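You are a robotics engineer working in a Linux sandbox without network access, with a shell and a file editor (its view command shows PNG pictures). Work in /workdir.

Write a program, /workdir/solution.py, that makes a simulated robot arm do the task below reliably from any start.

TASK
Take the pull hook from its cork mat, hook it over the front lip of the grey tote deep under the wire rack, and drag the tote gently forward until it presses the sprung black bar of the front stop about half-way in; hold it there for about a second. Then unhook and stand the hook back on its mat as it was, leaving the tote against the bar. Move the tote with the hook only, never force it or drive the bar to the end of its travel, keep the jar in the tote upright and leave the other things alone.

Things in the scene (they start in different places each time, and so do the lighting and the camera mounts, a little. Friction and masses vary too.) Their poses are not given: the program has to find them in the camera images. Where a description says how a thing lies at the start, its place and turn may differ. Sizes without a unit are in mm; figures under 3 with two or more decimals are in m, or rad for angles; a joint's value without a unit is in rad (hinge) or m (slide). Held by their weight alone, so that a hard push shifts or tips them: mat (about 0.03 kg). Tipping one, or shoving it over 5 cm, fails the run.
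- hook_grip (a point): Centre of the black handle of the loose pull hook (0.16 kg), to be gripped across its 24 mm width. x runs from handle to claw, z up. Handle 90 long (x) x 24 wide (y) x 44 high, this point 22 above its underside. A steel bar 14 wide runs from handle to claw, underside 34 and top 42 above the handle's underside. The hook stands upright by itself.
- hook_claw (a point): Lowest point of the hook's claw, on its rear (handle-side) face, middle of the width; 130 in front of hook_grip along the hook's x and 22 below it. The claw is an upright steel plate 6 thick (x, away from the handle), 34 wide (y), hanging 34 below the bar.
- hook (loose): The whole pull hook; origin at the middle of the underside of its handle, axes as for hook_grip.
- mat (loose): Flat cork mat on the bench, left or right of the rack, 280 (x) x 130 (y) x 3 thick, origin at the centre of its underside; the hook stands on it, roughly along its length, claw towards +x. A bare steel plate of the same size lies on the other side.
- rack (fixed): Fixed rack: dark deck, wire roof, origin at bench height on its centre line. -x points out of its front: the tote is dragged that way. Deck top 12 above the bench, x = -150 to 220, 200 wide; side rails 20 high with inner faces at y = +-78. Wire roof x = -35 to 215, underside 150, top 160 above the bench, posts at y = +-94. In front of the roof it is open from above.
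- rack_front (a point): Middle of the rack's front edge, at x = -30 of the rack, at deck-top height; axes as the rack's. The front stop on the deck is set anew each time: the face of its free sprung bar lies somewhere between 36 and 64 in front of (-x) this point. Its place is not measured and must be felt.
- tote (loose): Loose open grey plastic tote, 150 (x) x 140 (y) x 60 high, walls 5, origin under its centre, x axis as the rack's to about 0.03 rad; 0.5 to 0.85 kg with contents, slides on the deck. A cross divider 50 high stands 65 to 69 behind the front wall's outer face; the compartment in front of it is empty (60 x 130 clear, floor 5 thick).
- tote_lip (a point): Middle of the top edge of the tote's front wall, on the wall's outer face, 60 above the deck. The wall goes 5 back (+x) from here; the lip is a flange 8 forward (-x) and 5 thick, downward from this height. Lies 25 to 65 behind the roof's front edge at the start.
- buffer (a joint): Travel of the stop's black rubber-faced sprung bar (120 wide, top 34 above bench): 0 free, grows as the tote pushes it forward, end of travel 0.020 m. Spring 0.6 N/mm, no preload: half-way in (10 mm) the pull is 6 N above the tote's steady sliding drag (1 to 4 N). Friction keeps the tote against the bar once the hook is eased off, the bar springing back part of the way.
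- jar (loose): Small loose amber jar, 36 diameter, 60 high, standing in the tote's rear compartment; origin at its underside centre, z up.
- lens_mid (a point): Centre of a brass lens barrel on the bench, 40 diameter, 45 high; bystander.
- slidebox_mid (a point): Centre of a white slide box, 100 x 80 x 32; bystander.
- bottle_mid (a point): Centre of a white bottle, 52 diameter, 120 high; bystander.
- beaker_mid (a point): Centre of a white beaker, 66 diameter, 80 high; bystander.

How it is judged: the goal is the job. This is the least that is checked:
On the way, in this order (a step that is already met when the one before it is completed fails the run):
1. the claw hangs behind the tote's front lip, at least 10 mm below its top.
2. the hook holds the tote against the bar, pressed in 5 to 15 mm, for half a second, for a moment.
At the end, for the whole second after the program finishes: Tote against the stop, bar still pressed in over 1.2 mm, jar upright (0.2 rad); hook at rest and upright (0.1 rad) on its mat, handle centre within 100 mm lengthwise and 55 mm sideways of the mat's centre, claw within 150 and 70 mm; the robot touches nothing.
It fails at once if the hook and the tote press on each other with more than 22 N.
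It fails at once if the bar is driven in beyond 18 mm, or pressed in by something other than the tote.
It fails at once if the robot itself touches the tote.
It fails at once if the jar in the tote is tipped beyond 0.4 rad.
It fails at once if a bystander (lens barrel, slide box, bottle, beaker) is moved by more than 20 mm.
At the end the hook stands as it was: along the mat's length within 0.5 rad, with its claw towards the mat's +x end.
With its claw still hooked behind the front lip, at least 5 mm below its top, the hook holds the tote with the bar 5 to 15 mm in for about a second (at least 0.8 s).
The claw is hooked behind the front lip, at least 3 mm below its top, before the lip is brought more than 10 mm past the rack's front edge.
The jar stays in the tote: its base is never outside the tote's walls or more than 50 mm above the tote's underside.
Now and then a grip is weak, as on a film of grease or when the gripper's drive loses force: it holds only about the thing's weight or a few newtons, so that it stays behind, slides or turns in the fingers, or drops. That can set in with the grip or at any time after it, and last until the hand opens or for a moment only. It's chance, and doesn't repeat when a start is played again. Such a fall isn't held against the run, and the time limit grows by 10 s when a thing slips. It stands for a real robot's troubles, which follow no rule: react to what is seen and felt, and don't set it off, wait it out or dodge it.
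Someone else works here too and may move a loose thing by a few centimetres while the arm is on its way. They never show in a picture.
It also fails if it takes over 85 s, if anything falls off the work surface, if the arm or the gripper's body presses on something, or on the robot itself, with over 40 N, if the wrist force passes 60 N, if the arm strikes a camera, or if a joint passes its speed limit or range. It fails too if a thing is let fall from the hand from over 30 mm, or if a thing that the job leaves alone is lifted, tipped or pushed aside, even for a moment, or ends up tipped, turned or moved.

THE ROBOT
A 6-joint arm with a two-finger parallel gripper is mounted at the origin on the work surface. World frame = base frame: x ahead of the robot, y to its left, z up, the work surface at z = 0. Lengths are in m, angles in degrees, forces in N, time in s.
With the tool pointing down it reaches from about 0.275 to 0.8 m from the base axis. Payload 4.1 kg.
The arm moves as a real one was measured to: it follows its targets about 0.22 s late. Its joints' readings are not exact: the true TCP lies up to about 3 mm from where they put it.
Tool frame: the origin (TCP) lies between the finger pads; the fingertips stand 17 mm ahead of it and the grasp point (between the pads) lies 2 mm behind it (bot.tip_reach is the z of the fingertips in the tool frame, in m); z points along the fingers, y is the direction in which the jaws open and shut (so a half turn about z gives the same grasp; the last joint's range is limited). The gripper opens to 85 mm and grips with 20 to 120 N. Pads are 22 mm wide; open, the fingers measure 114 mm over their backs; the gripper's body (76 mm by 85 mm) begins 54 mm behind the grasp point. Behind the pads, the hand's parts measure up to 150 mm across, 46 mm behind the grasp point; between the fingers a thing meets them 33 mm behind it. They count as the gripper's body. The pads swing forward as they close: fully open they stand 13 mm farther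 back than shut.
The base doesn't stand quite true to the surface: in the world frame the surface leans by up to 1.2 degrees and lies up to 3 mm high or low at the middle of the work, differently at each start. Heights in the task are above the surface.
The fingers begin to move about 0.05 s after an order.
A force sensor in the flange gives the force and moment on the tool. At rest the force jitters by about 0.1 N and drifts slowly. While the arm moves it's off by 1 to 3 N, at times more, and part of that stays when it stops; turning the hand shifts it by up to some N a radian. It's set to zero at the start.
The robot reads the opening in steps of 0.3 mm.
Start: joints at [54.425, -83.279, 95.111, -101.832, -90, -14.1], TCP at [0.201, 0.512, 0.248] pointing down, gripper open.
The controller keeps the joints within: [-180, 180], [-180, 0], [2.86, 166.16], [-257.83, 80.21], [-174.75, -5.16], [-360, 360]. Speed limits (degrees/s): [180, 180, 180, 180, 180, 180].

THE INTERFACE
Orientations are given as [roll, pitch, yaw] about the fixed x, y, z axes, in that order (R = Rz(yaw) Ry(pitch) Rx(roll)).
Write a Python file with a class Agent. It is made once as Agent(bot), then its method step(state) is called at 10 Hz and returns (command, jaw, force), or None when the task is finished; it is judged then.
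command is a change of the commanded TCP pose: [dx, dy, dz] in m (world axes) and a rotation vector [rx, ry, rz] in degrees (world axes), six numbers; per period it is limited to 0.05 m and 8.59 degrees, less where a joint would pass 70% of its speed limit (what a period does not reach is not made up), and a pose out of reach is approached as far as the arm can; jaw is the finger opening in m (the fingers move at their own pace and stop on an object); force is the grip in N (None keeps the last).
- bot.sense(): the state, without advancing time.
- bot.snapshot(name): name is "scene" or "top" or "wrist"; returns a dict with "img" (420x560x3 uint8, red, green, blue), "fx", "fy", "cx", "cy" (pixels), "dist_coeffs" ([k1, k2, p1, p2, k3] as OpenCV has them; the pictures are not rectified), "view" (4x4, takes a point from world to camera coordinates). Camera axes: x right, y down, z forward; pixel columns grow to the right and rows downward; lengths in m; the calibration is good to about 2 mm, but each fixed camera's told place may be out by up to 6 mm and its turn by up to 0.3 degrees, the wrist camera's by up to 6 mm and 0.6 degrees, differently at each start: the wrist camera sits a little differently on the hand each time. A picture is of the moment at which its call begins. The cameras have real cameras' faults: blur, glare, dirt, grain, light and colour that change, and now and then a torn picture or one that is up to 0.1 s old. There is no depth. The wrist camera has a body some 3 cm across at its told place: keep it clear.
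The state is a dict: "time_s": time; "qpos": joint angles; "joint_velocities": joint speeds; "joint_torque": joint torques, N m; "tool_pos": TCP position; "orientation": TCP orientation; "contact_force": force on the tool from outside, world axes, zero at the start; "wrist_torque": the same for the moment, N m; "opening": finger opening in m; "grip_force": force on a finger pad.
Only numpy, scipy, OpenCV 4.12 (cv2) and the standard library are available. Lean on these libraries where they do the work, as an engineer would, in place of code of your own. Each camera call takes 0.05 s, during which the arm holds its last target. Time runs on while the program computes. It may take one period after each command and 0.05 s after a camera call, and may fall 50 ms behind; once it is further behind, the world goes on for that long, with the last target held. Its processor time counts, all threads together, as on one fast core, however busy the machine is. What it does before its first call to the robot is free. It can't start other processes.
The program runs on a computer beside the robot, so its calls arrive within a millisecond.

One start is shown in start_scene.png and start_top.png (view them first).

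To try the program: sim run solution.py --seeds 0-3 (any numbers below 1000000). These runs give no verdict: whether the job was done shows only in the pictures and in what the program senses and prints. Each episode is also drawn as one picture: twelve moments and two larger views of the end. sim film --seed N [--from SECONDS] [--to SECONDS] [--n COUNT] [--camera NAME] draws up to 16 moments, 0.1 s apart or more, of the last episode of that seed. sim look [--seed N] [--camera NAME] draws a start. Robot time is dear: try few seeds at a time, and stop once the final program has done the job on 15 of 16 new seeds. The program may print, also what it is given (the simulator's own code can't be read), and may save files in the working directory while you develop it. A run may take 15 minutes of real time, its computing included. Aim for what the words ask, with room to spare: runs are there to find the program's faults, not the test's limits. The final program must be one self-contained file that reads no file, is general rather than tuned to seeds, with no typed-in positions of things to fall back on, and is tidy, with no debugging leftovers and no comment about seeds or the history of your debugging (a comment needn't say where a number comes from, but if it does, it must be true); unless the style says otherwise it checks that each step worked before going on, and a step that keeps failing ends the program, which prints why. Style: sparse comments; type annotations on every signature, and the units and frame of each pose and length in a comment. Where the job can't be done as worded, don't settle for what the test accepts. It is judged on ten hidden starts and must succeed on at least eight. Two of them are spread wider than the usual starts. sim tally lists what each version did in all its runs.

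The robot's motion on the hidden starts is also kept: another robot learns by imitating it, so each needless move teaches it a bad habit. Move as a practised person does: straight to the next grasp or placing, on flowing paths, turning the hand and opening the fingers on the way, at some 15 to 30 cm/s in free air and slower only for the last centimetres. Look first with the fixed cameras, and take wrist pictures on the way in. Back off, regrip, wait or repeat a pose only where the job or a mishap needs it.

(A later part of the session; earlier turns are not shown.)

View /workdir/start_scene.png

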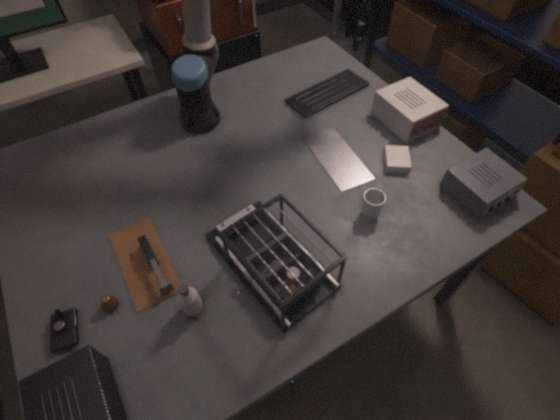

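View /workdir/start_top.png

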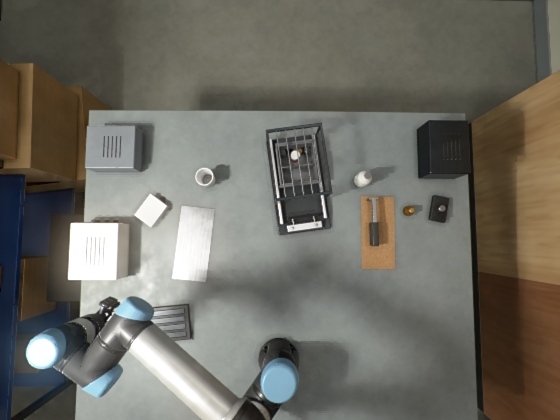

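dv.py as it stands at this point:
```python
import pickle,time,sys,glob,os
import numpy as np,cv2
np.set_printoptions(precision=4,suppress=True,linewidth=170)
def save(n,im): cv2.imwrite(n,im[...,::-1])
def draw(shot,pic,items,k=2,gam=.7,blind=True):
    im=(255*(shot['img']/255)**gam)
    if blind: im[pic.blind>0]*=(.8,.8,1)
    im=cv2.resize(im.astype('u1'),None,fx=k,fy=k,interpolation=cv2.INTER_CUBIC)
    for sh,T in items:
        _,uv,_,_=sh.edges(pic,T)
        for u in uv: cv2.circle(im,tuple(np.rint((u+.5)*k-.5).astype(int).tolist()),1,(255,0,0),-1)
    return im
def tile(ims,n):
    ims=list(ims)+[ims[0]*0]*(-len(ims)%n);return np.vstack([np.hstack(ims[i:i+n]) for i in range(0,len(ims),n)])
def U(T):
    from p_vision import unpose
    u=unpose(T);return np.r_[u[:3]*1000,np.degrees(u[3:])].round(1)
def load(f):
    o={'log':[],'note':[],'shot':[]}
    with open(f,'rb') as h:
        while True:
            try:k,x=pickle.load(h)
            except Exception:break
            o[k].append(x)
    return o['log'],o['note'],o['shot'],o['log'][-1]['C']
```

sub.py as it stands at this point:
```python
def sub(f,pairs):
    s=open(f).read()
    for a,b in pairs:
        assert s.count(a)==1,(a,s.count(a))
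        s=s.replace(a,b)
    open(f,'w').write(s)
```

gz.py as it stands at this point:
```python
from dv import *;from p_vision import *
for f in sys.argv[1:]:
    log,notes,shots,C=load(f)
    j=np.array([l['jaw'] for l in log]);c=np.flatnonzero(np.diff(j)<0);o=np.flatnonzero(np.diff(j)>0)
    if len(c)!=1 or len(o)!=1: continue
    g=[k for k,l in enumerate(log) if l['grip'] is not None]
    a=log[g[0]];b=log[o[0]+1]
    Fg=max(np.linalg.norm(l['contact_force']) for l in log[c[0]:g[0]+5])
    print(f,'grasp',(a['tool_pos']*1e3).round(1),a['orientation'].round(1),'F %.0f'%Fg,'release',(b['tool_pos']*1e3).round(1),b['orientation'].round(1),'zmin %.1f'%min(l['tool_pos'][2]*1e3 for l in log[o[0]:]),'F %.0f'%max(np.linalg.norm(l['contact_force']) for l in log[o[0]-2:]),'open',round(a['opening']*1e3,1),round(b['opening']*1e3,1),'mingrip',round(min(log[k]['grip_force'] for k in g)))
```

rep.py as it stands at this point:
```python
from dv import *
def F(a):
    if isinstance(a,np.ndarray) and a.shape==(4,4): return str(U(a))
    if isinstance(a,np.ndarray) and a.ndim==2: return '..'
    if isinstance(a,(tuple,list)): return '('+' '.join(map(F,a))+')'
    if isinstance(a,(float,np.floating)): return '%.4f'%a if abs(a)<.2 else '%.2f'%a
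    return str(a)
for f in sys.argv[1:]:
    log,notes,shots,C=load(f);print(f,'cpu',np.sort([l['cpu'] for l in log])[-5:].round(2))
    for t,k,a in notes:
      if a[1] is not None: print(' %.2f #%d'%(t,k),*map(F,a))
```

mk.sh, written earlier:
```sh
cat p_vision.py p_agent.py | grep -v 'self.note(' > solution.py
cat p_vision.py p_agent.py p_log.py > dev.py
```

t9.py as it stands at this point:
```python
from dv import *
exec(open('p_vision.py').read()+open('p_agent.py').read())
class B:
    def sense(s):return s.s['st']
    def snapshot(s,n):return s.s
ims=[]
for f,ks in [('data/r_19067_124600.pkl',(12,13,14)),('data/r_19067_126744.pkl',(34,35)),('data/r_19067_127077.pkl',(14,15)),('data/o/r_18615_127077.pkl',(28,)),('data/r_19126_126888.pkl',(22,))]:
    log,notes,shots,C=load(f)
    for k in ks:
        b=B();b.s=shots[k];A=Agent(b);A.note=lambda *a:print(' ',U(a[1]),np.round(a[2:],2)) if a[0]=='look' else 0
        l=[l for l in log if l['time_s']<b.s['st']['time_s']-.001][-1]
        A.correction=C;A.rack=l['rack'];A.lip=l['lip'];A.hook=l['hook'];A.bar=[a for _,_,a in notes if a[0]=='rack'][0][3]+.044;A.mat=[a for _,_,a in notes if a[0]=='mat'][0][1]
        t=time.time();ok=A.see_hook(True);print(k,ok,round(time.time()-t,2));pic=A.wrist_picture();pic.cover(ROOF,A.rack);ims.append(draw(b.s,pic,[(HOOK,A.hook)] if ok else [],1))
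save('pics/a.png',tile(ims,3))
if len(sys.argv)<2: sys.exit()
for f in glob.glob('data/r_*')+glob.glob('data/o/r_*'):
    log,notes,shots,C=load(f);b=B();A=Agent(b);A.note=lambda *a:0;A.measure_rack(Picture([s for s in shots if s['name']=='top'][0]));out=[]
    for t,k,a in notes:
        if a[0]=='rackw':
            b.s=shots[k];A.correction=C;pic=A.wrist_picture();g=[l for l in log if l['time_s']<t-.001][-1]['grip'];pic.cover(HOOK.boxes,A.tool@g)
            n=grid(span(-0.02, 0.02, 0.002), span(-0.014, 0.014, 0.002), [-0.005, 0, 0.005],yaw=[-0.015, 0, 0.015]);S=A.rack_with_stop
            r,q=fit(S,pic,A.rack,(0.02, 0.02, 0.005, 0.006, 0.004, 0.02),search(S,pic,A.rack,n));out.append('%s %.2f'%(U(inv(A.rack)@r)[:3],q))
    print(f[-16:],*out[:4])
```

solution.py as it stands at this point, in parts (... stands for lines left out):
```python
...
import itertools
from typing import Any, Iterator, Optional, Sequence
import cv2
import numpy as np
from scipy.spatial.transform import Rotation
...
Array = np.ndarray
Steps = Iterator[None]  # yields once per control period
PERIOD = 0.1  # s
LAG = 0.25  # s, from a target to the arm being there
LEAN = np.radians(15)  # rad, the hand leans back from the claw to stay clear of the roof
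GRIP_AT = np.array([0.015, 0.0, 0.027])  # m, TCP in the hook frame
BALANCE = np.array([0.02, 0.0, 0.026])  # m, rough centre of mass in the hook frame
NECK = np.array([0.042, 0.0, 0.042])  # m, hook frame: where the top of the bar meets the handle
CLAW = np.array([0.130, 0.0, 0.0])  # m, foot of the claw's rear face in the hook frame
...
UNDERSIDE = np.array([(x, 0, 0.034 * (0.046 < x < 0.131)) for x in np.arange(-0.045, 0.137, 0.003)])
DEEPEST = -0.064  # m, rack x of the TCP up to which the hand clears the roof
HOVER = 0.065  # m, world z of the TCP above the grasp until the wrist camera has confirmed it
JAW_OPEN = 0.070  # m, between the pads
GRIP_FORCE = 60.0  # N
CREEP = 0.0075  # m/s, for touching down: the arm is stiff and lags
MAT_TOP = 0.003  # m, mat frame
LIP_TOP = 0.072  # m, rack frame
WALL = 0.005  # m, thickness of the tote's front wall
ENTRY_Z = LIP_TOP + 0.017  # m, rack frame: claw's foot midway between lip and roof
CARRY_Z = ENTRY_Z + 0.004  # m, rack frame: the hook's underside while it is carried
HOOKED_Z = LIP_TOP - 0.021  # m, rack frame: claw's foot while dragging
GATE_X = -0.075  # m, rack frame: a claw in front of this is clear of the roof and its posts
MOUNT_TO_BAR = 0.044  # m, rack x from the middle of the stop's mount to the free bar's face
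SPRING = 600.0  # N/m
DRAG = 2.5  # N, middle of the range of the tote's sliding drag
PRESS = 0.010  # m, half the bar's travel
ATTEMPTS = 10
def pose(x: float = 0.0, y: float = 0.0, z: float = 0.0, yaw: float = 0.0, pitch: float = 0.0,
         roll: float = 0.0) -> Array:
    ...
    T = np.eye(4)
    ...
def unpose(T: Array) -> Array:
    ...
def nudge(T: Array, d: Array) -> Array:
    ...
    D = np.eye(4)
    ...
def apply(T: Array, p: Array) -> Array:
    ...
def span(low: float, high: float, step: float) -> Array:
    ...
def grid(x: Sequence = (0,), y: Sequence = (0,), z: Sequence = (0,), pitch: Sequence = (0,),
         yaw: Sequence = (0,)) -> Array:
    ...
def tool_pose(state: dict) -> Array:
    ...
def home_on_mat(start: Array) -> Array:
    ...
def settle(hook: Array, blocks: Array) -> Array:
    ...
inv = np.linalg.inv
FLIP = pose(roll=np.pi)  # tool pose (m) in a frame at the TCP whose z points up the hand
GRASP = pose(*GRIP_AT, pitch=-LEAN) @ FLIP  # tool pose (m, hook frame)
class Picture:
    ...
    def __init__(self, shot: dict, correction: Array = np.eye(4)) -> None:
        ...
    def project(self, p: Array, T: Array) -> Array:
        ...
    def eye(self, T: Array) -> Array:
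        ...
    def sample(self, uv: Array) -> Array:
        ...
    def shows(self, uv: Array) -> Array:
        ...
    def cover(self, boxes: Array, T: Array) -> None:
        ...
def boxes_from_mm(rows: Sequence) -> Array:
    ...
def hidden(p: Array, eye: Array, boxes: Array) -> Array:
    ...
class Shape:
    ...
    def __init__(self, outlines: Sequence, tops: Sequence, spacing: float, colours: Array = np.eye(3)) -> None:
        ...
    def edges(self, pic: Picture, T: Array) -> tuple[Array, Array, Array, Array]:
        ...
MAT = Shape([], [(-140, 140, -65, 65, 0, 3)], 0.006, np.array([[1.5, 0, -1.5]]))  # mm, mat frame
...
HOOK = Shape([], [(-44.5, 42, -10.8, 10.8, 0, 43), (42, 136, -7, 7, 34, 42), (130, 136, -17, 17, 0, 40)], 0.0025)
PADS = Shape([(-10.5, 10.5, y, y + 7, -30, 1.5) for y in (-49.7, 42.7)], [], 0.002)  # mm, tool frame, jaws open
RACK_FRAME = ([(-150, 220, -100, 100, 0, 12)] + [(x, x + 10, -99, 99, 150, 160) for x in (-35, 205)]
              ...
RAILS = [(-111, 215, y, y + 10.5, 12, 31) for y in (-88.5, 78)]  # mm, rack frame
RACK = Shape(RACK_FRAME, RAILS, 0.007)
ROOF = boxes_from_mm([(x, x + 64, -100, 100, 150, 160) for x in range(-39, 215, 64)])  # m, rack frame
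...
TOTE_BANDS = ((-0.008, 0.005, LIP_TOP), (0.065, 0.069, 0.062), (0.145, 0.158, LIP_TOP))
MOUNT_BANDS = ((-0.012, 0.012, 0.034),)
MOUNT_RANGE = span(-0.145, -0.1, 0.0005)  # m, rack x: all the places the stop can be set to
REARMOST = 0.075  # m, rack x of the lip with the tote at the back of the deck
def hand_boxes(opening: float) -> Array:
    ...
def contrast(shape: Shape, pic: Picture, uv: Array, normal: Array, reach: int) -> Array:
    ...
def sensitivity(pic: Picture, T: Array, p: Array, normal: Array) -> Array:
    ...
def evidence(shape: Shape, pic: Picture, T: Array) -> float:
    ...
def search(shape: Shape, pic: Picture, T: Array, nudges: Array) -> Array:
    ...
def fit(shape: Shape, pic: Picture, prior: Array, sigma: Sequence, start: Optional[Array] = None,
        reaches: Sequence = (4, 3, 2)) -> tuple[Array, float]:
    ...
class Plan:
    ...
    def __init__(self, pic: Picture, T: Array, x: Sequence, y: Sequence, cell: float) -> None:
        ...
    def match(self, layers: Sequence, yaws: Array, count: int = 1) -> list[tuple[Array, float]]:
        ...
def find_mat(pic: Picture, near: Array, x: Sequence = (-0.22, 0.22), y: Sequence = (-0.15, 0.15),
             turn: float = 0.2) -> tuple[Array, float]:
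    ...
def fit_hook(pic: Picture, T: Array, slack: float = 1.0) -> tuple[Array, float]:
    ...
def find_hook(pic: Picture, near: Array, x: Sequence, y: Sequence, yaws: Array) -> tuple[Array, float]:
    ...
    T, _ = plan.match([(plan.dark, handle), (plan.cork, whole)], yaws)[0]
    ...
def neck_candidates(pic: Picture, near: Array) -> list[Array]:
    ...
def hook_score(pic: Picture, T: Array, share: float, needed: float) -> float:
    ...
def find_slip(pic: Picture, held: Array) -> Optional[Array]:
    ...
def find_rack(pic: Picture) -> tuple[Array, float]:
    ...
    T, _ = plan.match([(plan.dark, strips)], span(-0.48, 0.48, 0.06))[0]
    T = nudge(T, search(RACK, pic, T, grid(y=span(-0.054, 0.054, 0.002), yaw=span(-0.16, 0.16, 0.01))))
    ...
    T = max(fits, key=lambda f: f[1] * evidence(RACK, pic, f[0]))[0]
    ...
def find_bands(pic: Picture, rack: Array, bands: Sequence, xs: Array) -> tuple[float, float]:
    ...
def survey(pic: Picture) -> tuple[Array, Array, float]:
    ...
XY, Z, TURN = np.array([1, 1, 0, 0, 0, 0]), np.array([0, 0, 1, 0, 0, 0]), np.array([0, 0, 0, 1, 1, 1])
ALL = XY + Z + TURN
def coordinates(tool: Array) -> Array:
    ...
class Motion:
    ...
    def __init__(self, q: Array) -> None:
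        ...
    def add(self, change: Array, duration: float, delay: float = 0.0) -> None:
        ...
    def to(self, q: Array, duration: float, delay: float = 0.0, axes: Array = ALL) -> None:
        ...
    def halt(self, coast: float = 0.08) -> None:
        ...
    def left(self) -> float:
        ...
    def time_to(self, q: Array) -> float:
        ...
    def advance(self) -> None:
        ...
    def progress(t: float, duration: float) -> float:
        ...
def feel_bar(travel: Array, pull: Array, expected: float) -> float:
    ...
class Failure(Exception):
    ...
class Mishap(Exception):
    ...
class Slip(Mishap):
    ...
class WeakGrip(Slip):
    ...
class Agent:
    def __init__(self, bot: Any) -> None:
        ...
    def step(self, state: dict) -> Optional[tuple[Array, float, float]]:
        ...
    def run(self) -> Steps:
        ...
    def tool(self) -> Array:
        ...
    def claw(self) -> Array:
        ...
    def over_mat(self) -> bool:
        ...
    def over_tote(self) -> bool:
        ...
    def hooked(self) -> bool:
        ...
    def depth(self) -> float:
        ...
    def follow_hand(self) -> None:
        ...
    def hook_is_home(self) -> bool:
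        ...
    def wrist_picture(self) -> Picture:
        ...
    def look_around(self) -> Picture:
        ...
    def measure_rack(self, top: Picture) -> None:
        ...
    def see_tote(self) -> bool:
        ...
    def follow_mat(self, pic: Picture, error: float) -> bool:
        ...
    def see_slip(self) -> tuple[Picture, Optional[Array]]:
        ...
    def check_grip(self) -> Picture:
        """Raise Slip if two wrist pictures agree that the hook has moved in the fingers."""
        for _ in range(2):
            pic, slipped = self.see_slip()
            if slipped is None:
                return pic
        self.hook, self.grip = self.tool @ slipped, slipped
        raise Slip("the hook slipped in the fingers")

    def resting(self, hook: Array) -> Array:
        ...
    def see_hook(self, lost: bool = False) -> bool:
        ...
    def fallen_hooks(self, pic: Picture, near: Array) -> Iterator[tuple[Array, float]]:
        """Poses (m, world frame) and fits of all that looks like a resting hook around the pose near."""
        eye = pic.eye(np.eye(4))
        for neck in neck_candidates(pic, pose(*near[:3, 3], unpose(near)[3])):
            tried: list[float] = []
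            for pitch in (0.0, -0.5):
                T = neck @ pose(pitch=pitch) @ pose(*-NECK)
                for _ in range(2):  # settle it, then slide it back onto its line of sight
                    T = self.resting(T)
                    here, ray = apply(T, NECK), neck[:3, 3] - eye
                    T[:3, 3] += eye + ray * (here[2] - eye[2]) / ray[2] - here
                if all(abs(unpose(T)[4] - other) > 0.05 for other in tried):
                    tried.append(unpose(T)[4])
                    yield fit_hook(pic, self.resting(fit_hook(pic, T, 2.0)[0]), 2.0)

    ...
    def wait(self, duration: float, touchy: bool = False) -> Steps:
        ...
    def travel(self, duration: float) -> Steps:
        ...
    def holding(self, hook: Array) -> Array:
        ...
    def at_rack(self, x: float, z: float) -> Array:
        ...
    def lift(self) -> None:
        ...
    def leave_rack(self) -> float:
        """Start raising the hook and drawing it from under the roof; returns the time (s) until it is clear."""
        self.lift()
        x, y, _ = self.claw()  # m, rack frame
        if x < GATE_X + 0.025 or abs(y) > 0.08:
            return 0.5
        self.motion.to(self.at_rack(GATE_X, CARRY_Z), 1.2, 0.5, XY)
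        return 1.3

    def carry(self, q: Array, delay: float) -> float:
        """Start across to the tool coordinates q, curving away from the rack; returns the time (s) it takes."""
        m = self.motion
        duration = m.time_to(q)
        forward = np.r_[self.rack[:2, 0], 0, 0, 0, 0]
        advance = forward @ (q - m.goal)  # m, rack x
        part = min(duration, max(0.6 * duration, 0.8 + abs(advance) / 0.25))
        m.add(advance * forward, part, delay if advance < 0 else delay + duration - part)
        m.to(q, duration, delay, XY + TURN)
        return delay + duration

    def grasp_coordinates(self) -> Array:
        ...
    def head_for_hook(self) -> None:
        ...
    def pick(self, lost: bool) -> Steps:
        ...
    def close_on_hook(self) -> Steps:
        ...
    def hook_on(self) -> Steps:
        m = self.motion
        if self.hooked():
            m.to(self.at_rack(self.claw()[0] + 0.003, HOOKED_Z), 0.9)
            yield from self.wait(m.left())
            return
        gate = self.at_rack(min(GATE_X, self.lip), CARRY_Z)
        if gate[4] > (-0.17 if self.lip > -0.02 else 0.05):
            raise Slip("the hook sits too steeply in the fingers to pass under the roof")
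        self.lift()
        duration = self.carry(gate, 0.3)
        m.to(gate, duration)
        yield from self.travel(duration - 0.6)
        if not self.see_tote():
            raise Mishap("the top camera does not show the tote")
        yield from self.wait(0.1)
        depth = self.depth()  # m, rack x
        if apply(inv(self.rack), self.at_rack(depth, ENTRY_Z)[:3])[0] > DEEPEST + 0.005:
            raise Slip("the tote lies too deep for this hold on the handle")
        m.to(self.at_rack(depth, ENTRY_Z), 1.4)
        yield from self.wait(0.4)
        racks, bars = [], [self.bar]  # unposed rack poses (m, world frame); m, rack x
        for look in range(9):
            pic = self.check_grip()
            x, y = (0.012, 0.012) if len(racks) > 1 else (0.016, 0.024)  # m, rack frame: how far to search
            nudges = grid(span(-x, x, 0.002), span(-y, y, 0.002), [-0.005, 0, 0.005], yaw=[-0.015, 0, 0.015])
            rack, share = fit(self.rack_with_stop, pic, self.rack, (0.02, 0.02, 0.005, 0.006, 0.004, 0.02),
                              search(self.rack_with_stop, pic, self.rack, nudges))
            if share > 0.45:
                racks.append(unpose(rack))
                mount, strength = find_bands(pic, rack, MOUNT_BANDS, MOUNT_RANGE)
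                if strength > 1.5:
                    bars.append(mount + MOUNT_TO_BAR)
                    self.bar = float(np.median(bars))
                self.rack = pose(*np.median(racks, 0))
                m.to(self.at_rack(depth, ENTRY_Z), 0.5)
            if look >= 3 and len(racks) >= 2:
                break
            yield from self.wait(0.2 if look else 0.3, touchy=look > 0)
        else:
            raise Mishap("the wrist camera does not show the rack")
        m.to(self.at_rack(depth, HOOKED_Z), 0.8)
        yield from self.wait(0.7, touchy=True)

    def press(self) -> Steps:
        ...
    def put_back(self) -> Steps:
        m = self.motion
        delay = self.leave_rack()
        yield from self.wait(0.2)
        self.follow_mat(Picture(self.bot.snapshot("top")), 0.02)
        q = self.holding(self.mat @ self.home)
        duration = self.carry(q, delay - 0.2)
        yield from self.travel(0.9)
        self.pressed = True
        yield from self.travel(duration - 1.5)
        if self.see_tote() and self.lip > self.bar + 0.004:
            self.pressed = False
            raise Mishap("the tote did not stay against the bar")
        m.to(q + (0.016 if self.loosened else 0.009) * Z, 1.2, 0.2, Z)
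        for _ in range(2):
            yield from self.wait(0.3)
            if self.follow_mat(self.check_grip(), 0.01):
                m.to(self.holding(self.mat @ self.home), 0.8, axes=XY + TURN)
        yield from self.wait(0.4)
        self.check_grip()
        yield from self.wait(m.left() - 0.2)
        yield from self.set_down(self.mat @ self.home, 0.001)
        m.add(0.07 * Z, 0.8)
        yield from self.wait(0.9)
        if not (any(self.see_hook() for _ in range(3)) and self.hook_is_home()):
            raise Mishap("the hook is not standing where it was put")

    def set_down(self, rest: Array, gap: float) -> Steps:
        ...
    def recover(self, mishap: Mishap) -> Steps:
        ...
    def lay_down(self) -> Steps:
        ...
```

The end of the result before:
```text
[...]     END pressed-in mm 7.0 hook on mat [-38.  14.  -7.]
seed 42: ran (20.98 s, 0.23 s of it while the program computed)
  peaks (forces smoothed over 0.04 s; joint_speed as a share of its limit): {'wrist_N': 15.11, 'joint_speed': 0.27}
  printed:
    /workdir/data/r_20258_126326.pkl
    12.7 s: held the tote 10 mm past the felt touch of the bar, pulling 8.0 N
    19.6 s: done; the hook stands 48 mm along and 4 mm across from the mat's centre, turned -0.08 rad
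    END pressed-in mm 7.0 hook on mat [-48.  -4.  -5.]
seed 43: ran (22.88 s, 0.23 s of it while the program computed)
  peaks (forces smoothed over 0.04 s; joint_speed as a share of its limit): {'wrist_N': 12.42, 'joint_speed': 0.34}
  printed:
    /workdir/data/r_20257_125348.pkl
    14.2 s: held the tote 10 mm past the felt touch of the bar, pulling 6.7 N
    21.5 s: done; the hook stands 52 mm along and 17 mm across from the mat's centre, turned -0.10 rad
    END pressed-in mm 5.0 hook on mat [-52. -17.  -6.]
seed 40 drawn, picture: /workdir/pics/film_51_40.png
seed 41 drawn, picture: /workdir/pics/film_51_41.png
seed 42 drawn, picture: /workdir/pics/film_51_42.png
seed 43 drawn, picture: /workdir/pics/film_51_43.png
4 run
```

```bash
cd /workdir && export OPENBLAS_NUM_THREADS=1 && python3 - <<'E'
from dv import *;from solution import *
R=[]
for f in glob.glob('data/r_*')+glob.glob('data/o/r_*'):
    try: log,notes,shots,C=load(f)
    except: continue
    s=[n[2] for n in notes if n[2][0]=='survey'];r=[n[2] for n in notes if n[2][0]=='rack']
    if s and r and len(r[-1])>3: R.append(np.r_[U(r[-1][1])[[0,1,3]],U(s[-1][1])[0],abs(U(s[-1][1])[1]),U(s[-1][1])[3],abs(U(inv(s[-1][1])@s[-1][2])[:2]),np.degrees(np.arctan(np.tan(unpose(inv(s[-1][1])@s[-1][2])[3]))),s[-1][3],r[-1][2]])
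R=np.array(R);print('rack x y yaw | mat x |y| yaw | hook |x| |y| yaw | fits');print(R.min(0).round(2));print(R.max(0).round(2))
ims=[]
for f in sorted(glob.glob('data/r_*')):
    log,notes,shots,C=load(f);t=np.array([l['time_s'] for l in log]);p=np.array([l['tool_pos'] for l in log]);v=np.linalg.norm(np.diff(p,axis=0),axis=1)/np.diff(t)
    im=np.full((260,1400,3),255,'u1')
    for y in (0,.1,.2,.3): im[250-int(y*600),:1000]=200
    cv2.polylines(im,[np.c_[t[1:]*40,250-v*600].astype('i4')],0,(255,0,0),2);cv2.polylines(im,[np.c_[t*40,250-p[:,2]*600].astype('i4')],0,(0,0,255),1)
    cv2.polylines(im,[np.c_[1220-p[:,1]*380,300-p[:,0]*420].astype('i4')],0,(0,0,0),1);ims.append(im)
save('pics/a.png',np.vstack(ims))
E
```

View /workdir/pics/a.png

```text
rack x y yaw | mat x |y| yaw | hook |x| |y| yaw | fits
[ 572.4  -147.6    -8.7   324.2   211.8    -7.7     6.9     1.7   -24.79    0.73    0.77]
[673.9   96.9    7.5  538.7  438.7    8.4   79.    41.1   22.48   0.98   0.93]
```

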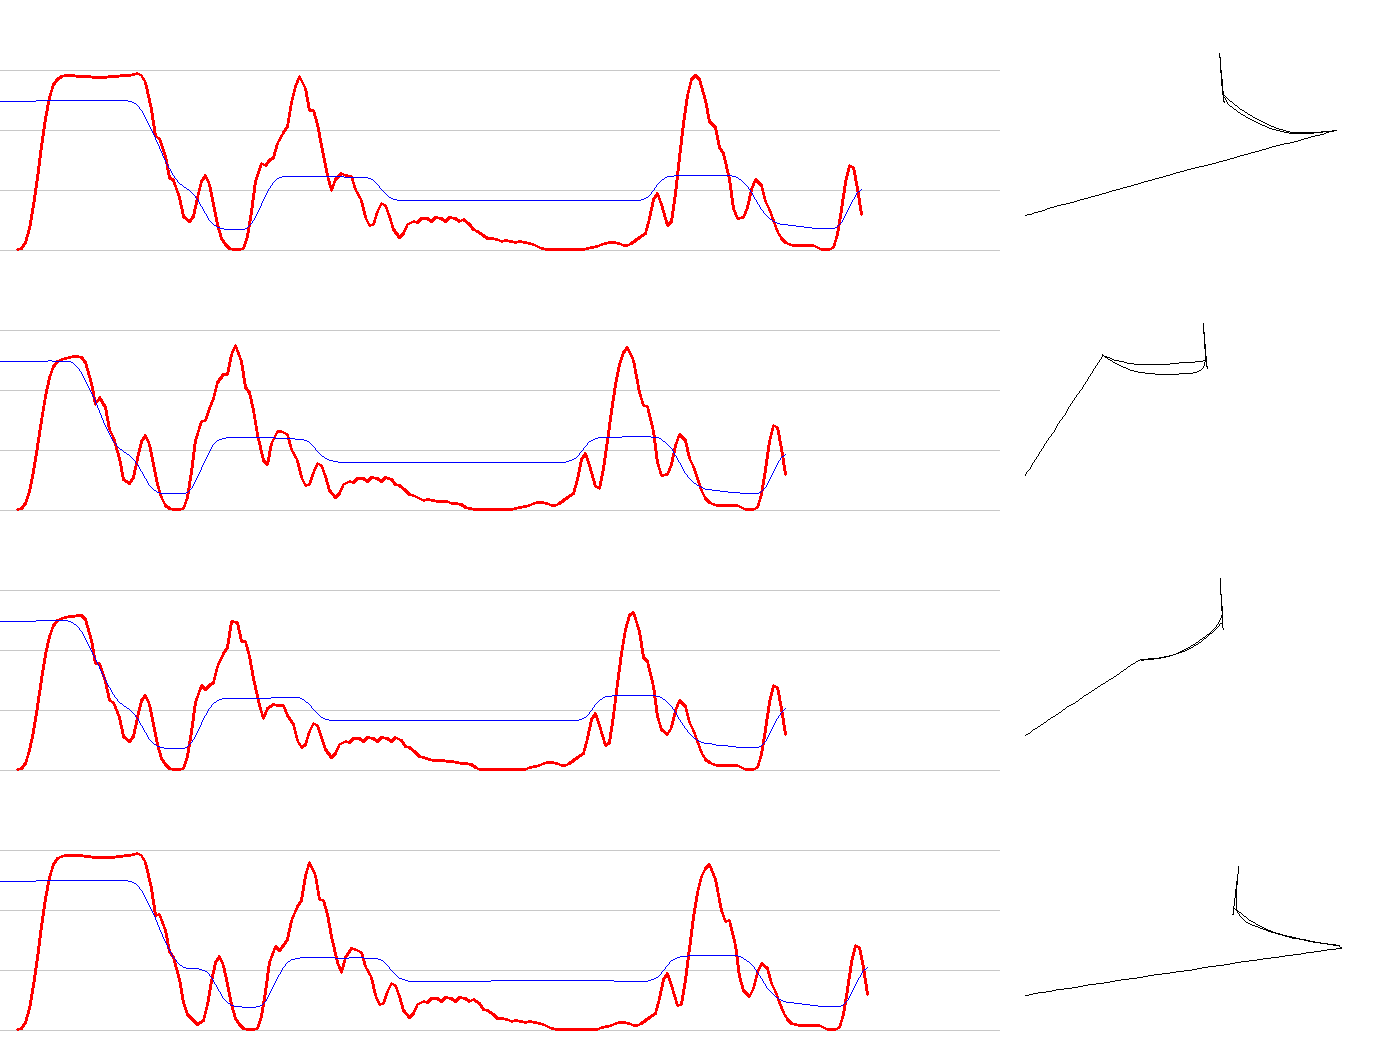

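```bash
cd /workdir && export OPENBLAS_NUM_THREADS=1 && python3 - <<'E'
from dv import *;from solution import *
ims={}
for f in sorted(glob.glob('data/o/r_*'))+glob.glob('data/r_*'):
    try: log,notes,shots,C=load(f)
    except: continue
    if 'hook' not in log[0]: continue
    s=[x for x in shots if x['name']=='top'][0];pic=Picture(s)
    X,Y=np.meshgrid(np.arange(.85,.2,-.0025),np.arange(.62,-.62,-.0025),indexing='ij')
    im=cv2.remap(s['img'],pic.project(np.stack([X,Y,X*0+.1],-1),np.eye(4)).astype('f4'),None,1)
    for l in log:
        if l['grip'] is not None:
            p=apply(l['hook'],np.array([[.136,-.017,0],[.136,.017,0]]));uv=np.c_[(.62-p[:,1]),(.85-p[:,0])]/.0025
            cv2.line(im,tuple(uv[0].astype(int).tolist()),tuple(uv[1].astype(int).tolist()),(255,0,0),1)
    ims[f[-10:]]=im
print(len(ims));save('pics/a.png',tile(list(ims.values()),4))
E
```

View /workdir/pics/a.png

```text
21
```

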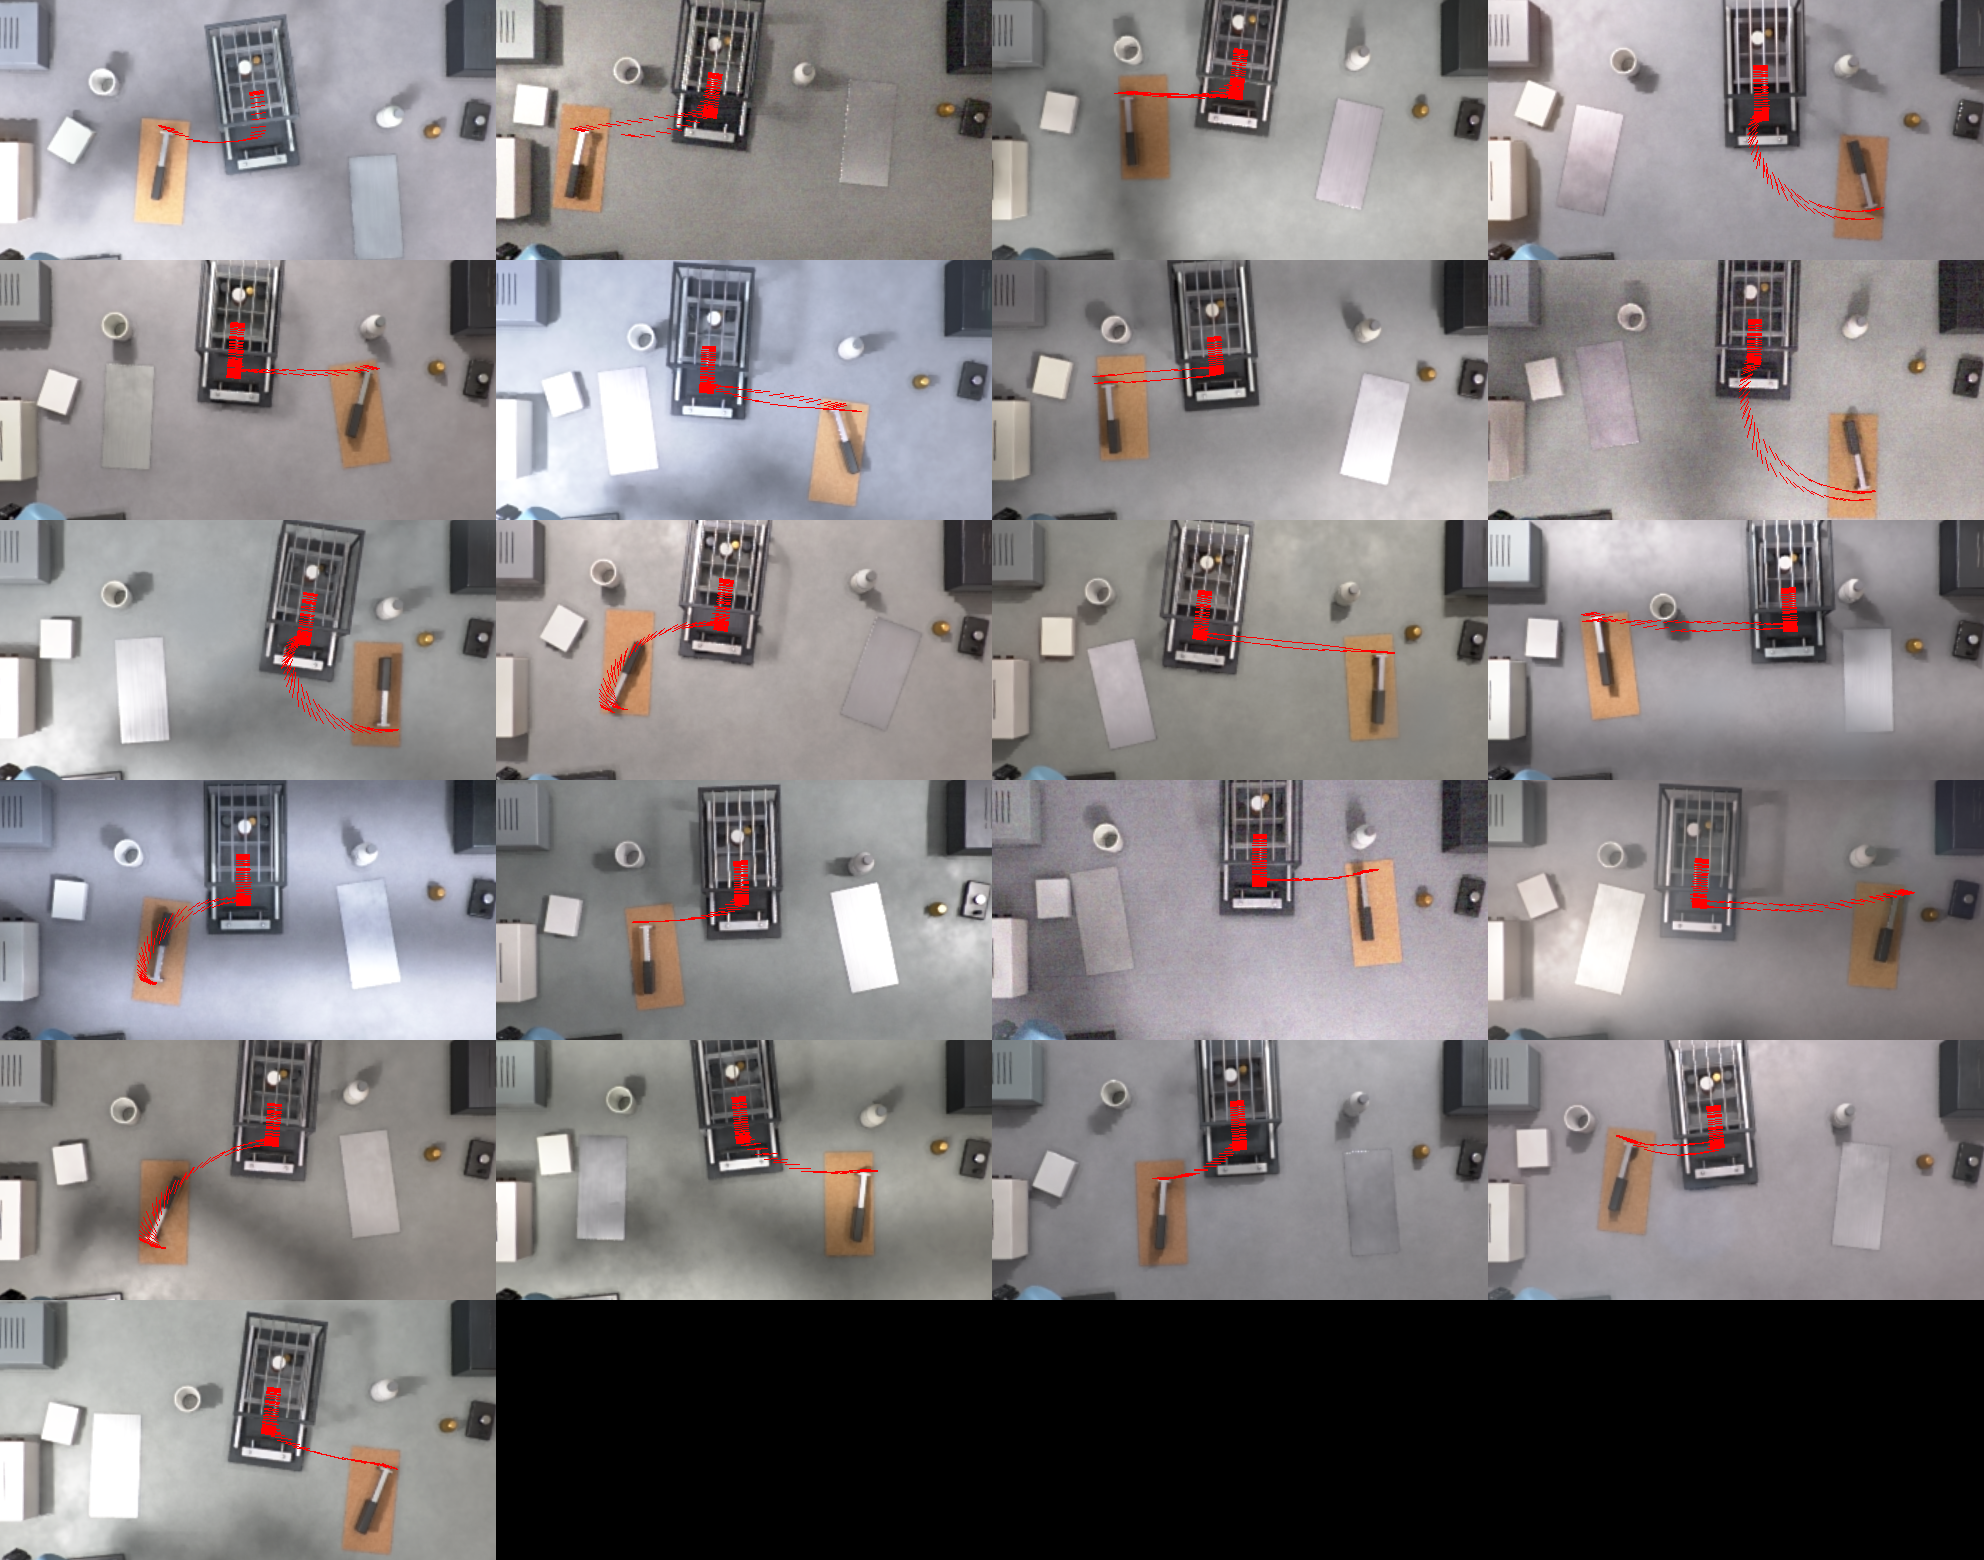

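```bash
cd /workdir && export OPENBLAS_NUM_THREADS=1 && python3 - <<'E'
from sub import sub
sub('p_vision.py',[
("CARRY_Z = ENTRY_Z + 0.004  # m, rack frame: the hook's underside while it is carried\n",
 "CARRY_Z = ENTRY_Z + 0.004  # m, rack frame: the hook's underside on its way in and out\nCLEAR_Z = 0.135  # m, rack frame: the hook's underside while crossing the bench, above the bottle\n"),
])
sub('p_agent.py',[
('''        if x < GATE_X + 0.025 or abs(y) > 0.08:
            return 0.5
        self.motion.to(self.at_rack(GATE_X, CARRY_Z), 1.2, 0.5, XY)
        return 1.3
''','''        if x < GATE_X + 0.005 or abs(y) > 0.08:
            return 0.5
        duration = 0.5 + 7 * (x - GATE_X)
        self.motion.to(self.at_rack(GATE_X, CARRY_Z), duration, 0.5, XY)
        return duration
'''),
('''"""Start across to the tool coordinates q, curving away from the rack; returns the time (s) it takes."""
        m = self.motion
        duration = m.time_to(q)
''','''"""Start across to above the tool coordinates q, curving away from the rack; returns the time (s) it takes."""
        m = self.motion
        duration = m.time_to(q)
        if np.linalg.norm((q - m.goal)[:2]) > 0.15:
            m.add((CLEAR_Z - CARRY_Z) * Z, 0.8, delay - 0.1)
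'''),
('''        m.to(gate, duration)
''','''        m.to(gate, 0.9, max(duration - 1.0, 0.1), Z)
'''),
("(0.016 if self.loosened else 0.009) * Z, 1.2, 0.2, Z)","(0.016 if self.loosened else 0.009) * Z, 1.5, axes=Z)"),
('''        for _ in range(2):
            yield from self.wait(0.3)
            if self.follow_mat''','''        for _ in range(2):
            yield from self.wait(0.3)
            if self.follow_mat'''),
])
E
sh mk.sh; awk 'length>120{print FILENAME": "FNR" "length}' solution.py; mv data/r_* data/o/; sim run dev.py --seeds 50-53; cat > sp.py <<'E'
from dv import *;from solution import *
ims=[]
for f in sys.argv[1:]:
    log,notes,shots,C=load(f);t=np.array([l['time_s'] for l in log]);p=np.array([l['tool_pos'] for l in log]);v=np.linalg.norm(np.diff(p,axis=0),axis=1)/np.diff(t)
    im=np.full((260,1500,3),255,'u1')
    for y in (0,.1,.2,.3): im[250-int(y*600),:1000]=200
    cv2.polylines(im,[np.c_[t[1:]*40,250-v*600].astype('i4')],0,(255,0,0),2);cv2.polylines(im,[np.c_[t*40,250-p[:,2]*600].astype('i4')],0,(0,0,255),1)
    c=np.array([apply(inv(log[-1]['rack'])@l['hook'],np.array([.136,0,.042])) for l in log if l['grip'] is not None])
    cv2.polylines(im,[np.c_[1350+c[:,0]*1200,250-c[:,2]*1200].astype('i4')],0,(0,0,0),1);cv2.rectangle(im,(1350-42,250-192),(1500,250-180),(0,150,0),-1);ims.append(im)
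    k=abs(c[:,1])<.117;print(f,'roof clearance mm',(1e3*np.hypot(np.maximum(-.035-c[k,0],0),np.maximum(.15-c[k,2],0))).min().round(1))
save('pics/a.png',np.vstack(ims))
E
python3 sp.py data/r_*; python3 gz.py data/r_*; python3 rep.py data/r_* | grep -E 'rackw|cpu' | cut -c1-100
```

View /workdir/pics/a.png

```text
seed 50: ran (21.87 s, 0.22 s of it while the program computed)
  peaks (forces smoothed over 0.04 s; joint_speed as a share of its limit): {'wrist_N': 8.58, 'joint_speed': 0.25}
  printed:
    /workdir/data/r_20392_125331.pkl
    13.0 s: held the tote 9 mm past the felt touch of the bar, pulling 7.8 N
    20.5 s: done; the hook stands 46 mm along and 0 mm across from the mat's centre, turned 0.06 rad
    END pressed-in mm 7.0 hook on mat [-46.   0.   3.]
seed 51: ran (22.52 s, 0.22 s of it while the program computed)
  peaks (forces smoothed over 0.04 s; joint_speed as a share of its limit): {'wrist_N': 10.0, 'joint_speed': 0.25}
  printed:
    /workdir/data/r_20391_127052.pkl
    13.1 s: held the tote 10 mm past the felt touch of the bar, pulling 8.0 N
    21.2 s: done; the hook stands 43 mm along and 13 mm across from the mat's centre, turned -0.01 rad
    END pressed-in mm 7.0 hook on mat [-43. -13.  -1.]
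seed 52: ran (25.23 s, 0.23 s of it while the program computed)
  peaks (forces smoothed over 0.04 s; joint_speed as a share of its limit): {'wrist_N': 8.84, 'joint_speed': 0.31}
  printed:
    /workdir/data/r_20391_126953.pkl
    6.2 s: the grip weakened at lift-off
    16.0 s: held the tote 10 mm past the felt touch of the bar, pulling 8.0 N
    23.9 s: done; the hook stands 26 mm along and 2 mm across from the mat's centre, turned 0.12 rad
    END pressed-in mm 8.0 hook on mat [-26.  -2.   7.]
seed 53: ran (22.82 s, 0.23 s of it while the program computed)
  peaks (forces smoothed over 0.04 s; joint_speed as a share of its limit): {'wrist_N': 14.31, 'joint_speed': 0.31}
  printed:
    /workdir/data/r_20391_127759.pkl
    14.4 s: held the tote 9 mm past the felt touch of the bar, pulling 10.1 N
    21.5 s: done; the hook stands 57 mm along and 6 mm across from the mat's centre, turned -0.13 rad
    END pressed-in mm 10.0 hook on mat [-57.   6.  -7.]
seed 50 drawn, picture: /workdir/pics/film_55_50.png
seed 51 drawn, picture: /workdir/pics/film_55_51.png
seed 52 drawn, picture: /workdir/pics/film_55_52.png
seed 53 drawn, picture: /workdir/pics/film_55_53.png
4 run
data/r_20391_126953.pkl roof clearance mm 18.2
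data/r_20391_127052.pkl roof clearance mm 17.0
data/r_20391_127759.pkl roof clearance mm 19.6
data/r_20392_125331.pkl roof clearance mm 16.4
data/r_20391_127052.pkl grasp [446.6 431.9  25.2] [180.  -15.7   0.7] F 7 release [444.4 431.7  26.3] [179.9 -15.7   0.7] zmin 26.2 F 2 open 23.2 23.2 mingrip 59
data/r_20391_127759.pkl grasp [ 424.4 -211.8   38.4] [180.  -14.8  -6.4] F 14 release [ 423.3 -212.    39.6] [-180.   -14.7   -1.8] zmin 39.5 F 4 open 23.2 23.2 mingrip 59
data/r_20392_125331.pkl grasp [478.8 349.   34.3] [-179.7  -14.9    5.7] F 5 release [477.2 351.   35.5] [-179.7  -14.7    5. ] zmin 35.4 F 4 open 23.2 23.2 mingrip 59
data/r_20391_126953.pkl cpu [0.06 0.06 0.07 0.07 0.52]
 9.83 #12 rackw [609.4  77.5  -1.   -8.6   0.1  -0.3] 0.65
 10.18 #13 rackw [612.3  76.9  -0.1  -8.8   0.   -0.2] 0.62
 10.43 #14 rackw [610.3  77.2   0.5  -8.6   0.3  -0.1] 0.63
 10.68 #15 rackw [610.2  77.1   0.5  -8.6   0.3  -0. ] 0.66
data/r_20391_127052.pkl cpu [0.07 0.07 0.07 0.07 0.49]
 6.92 #12 rackw [670.7 -65.7   0.8  -4.8  -0.2  -0. ] 0.78
 7.27 #13 rackw [670.8 -65.4   1.   -4.6  -0.2   0.1] 0.80
 7.52 #14 rackw [670.8 -65.4   1.2  -4.7  -0.5   0.1] 0.74
 7.77 #15 rackw [670.2 -65.1   1.4  -4.5  -0.6   0.4] 0.70
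data/r_20391_127759.pkl cpu [0.06 0.06 0.06 0.07 0.5 ]
 7.53 #10 rackw [634.4  23.5   1.2   7.5   0.2  -0.1] 0.64
 7.88 #11 rackw [630.9  23.2   3.2   7.9   0.3  -0.3] 0.61
 8.12 #12 rackw [633.   22.6   3.5   7.4   0.3  -0.2] 0.67
 8.38 #13 rackw [632.3  22.7   3.2   7.3   0.2  -0.3] 0.69
data/r_20392_125331.pkl cpu [0.07 0.07 0.07 0.08 0.51]
 6.67 #11 rackw [649.2  13.5  -1.5   8.    0.1   0.2] 0.80
 7.02 #12 rackw [649.4  13.4  -0.8   8.    0.1   0.1] 0.76
 7.27 #13 rackw [649.5  13.6  -0.7   8.    0.1   0.2] 0.67
 7.52 #14 rackw [649.5  13.9  -0.8   8.1   0.1   0.5] 0.68
```

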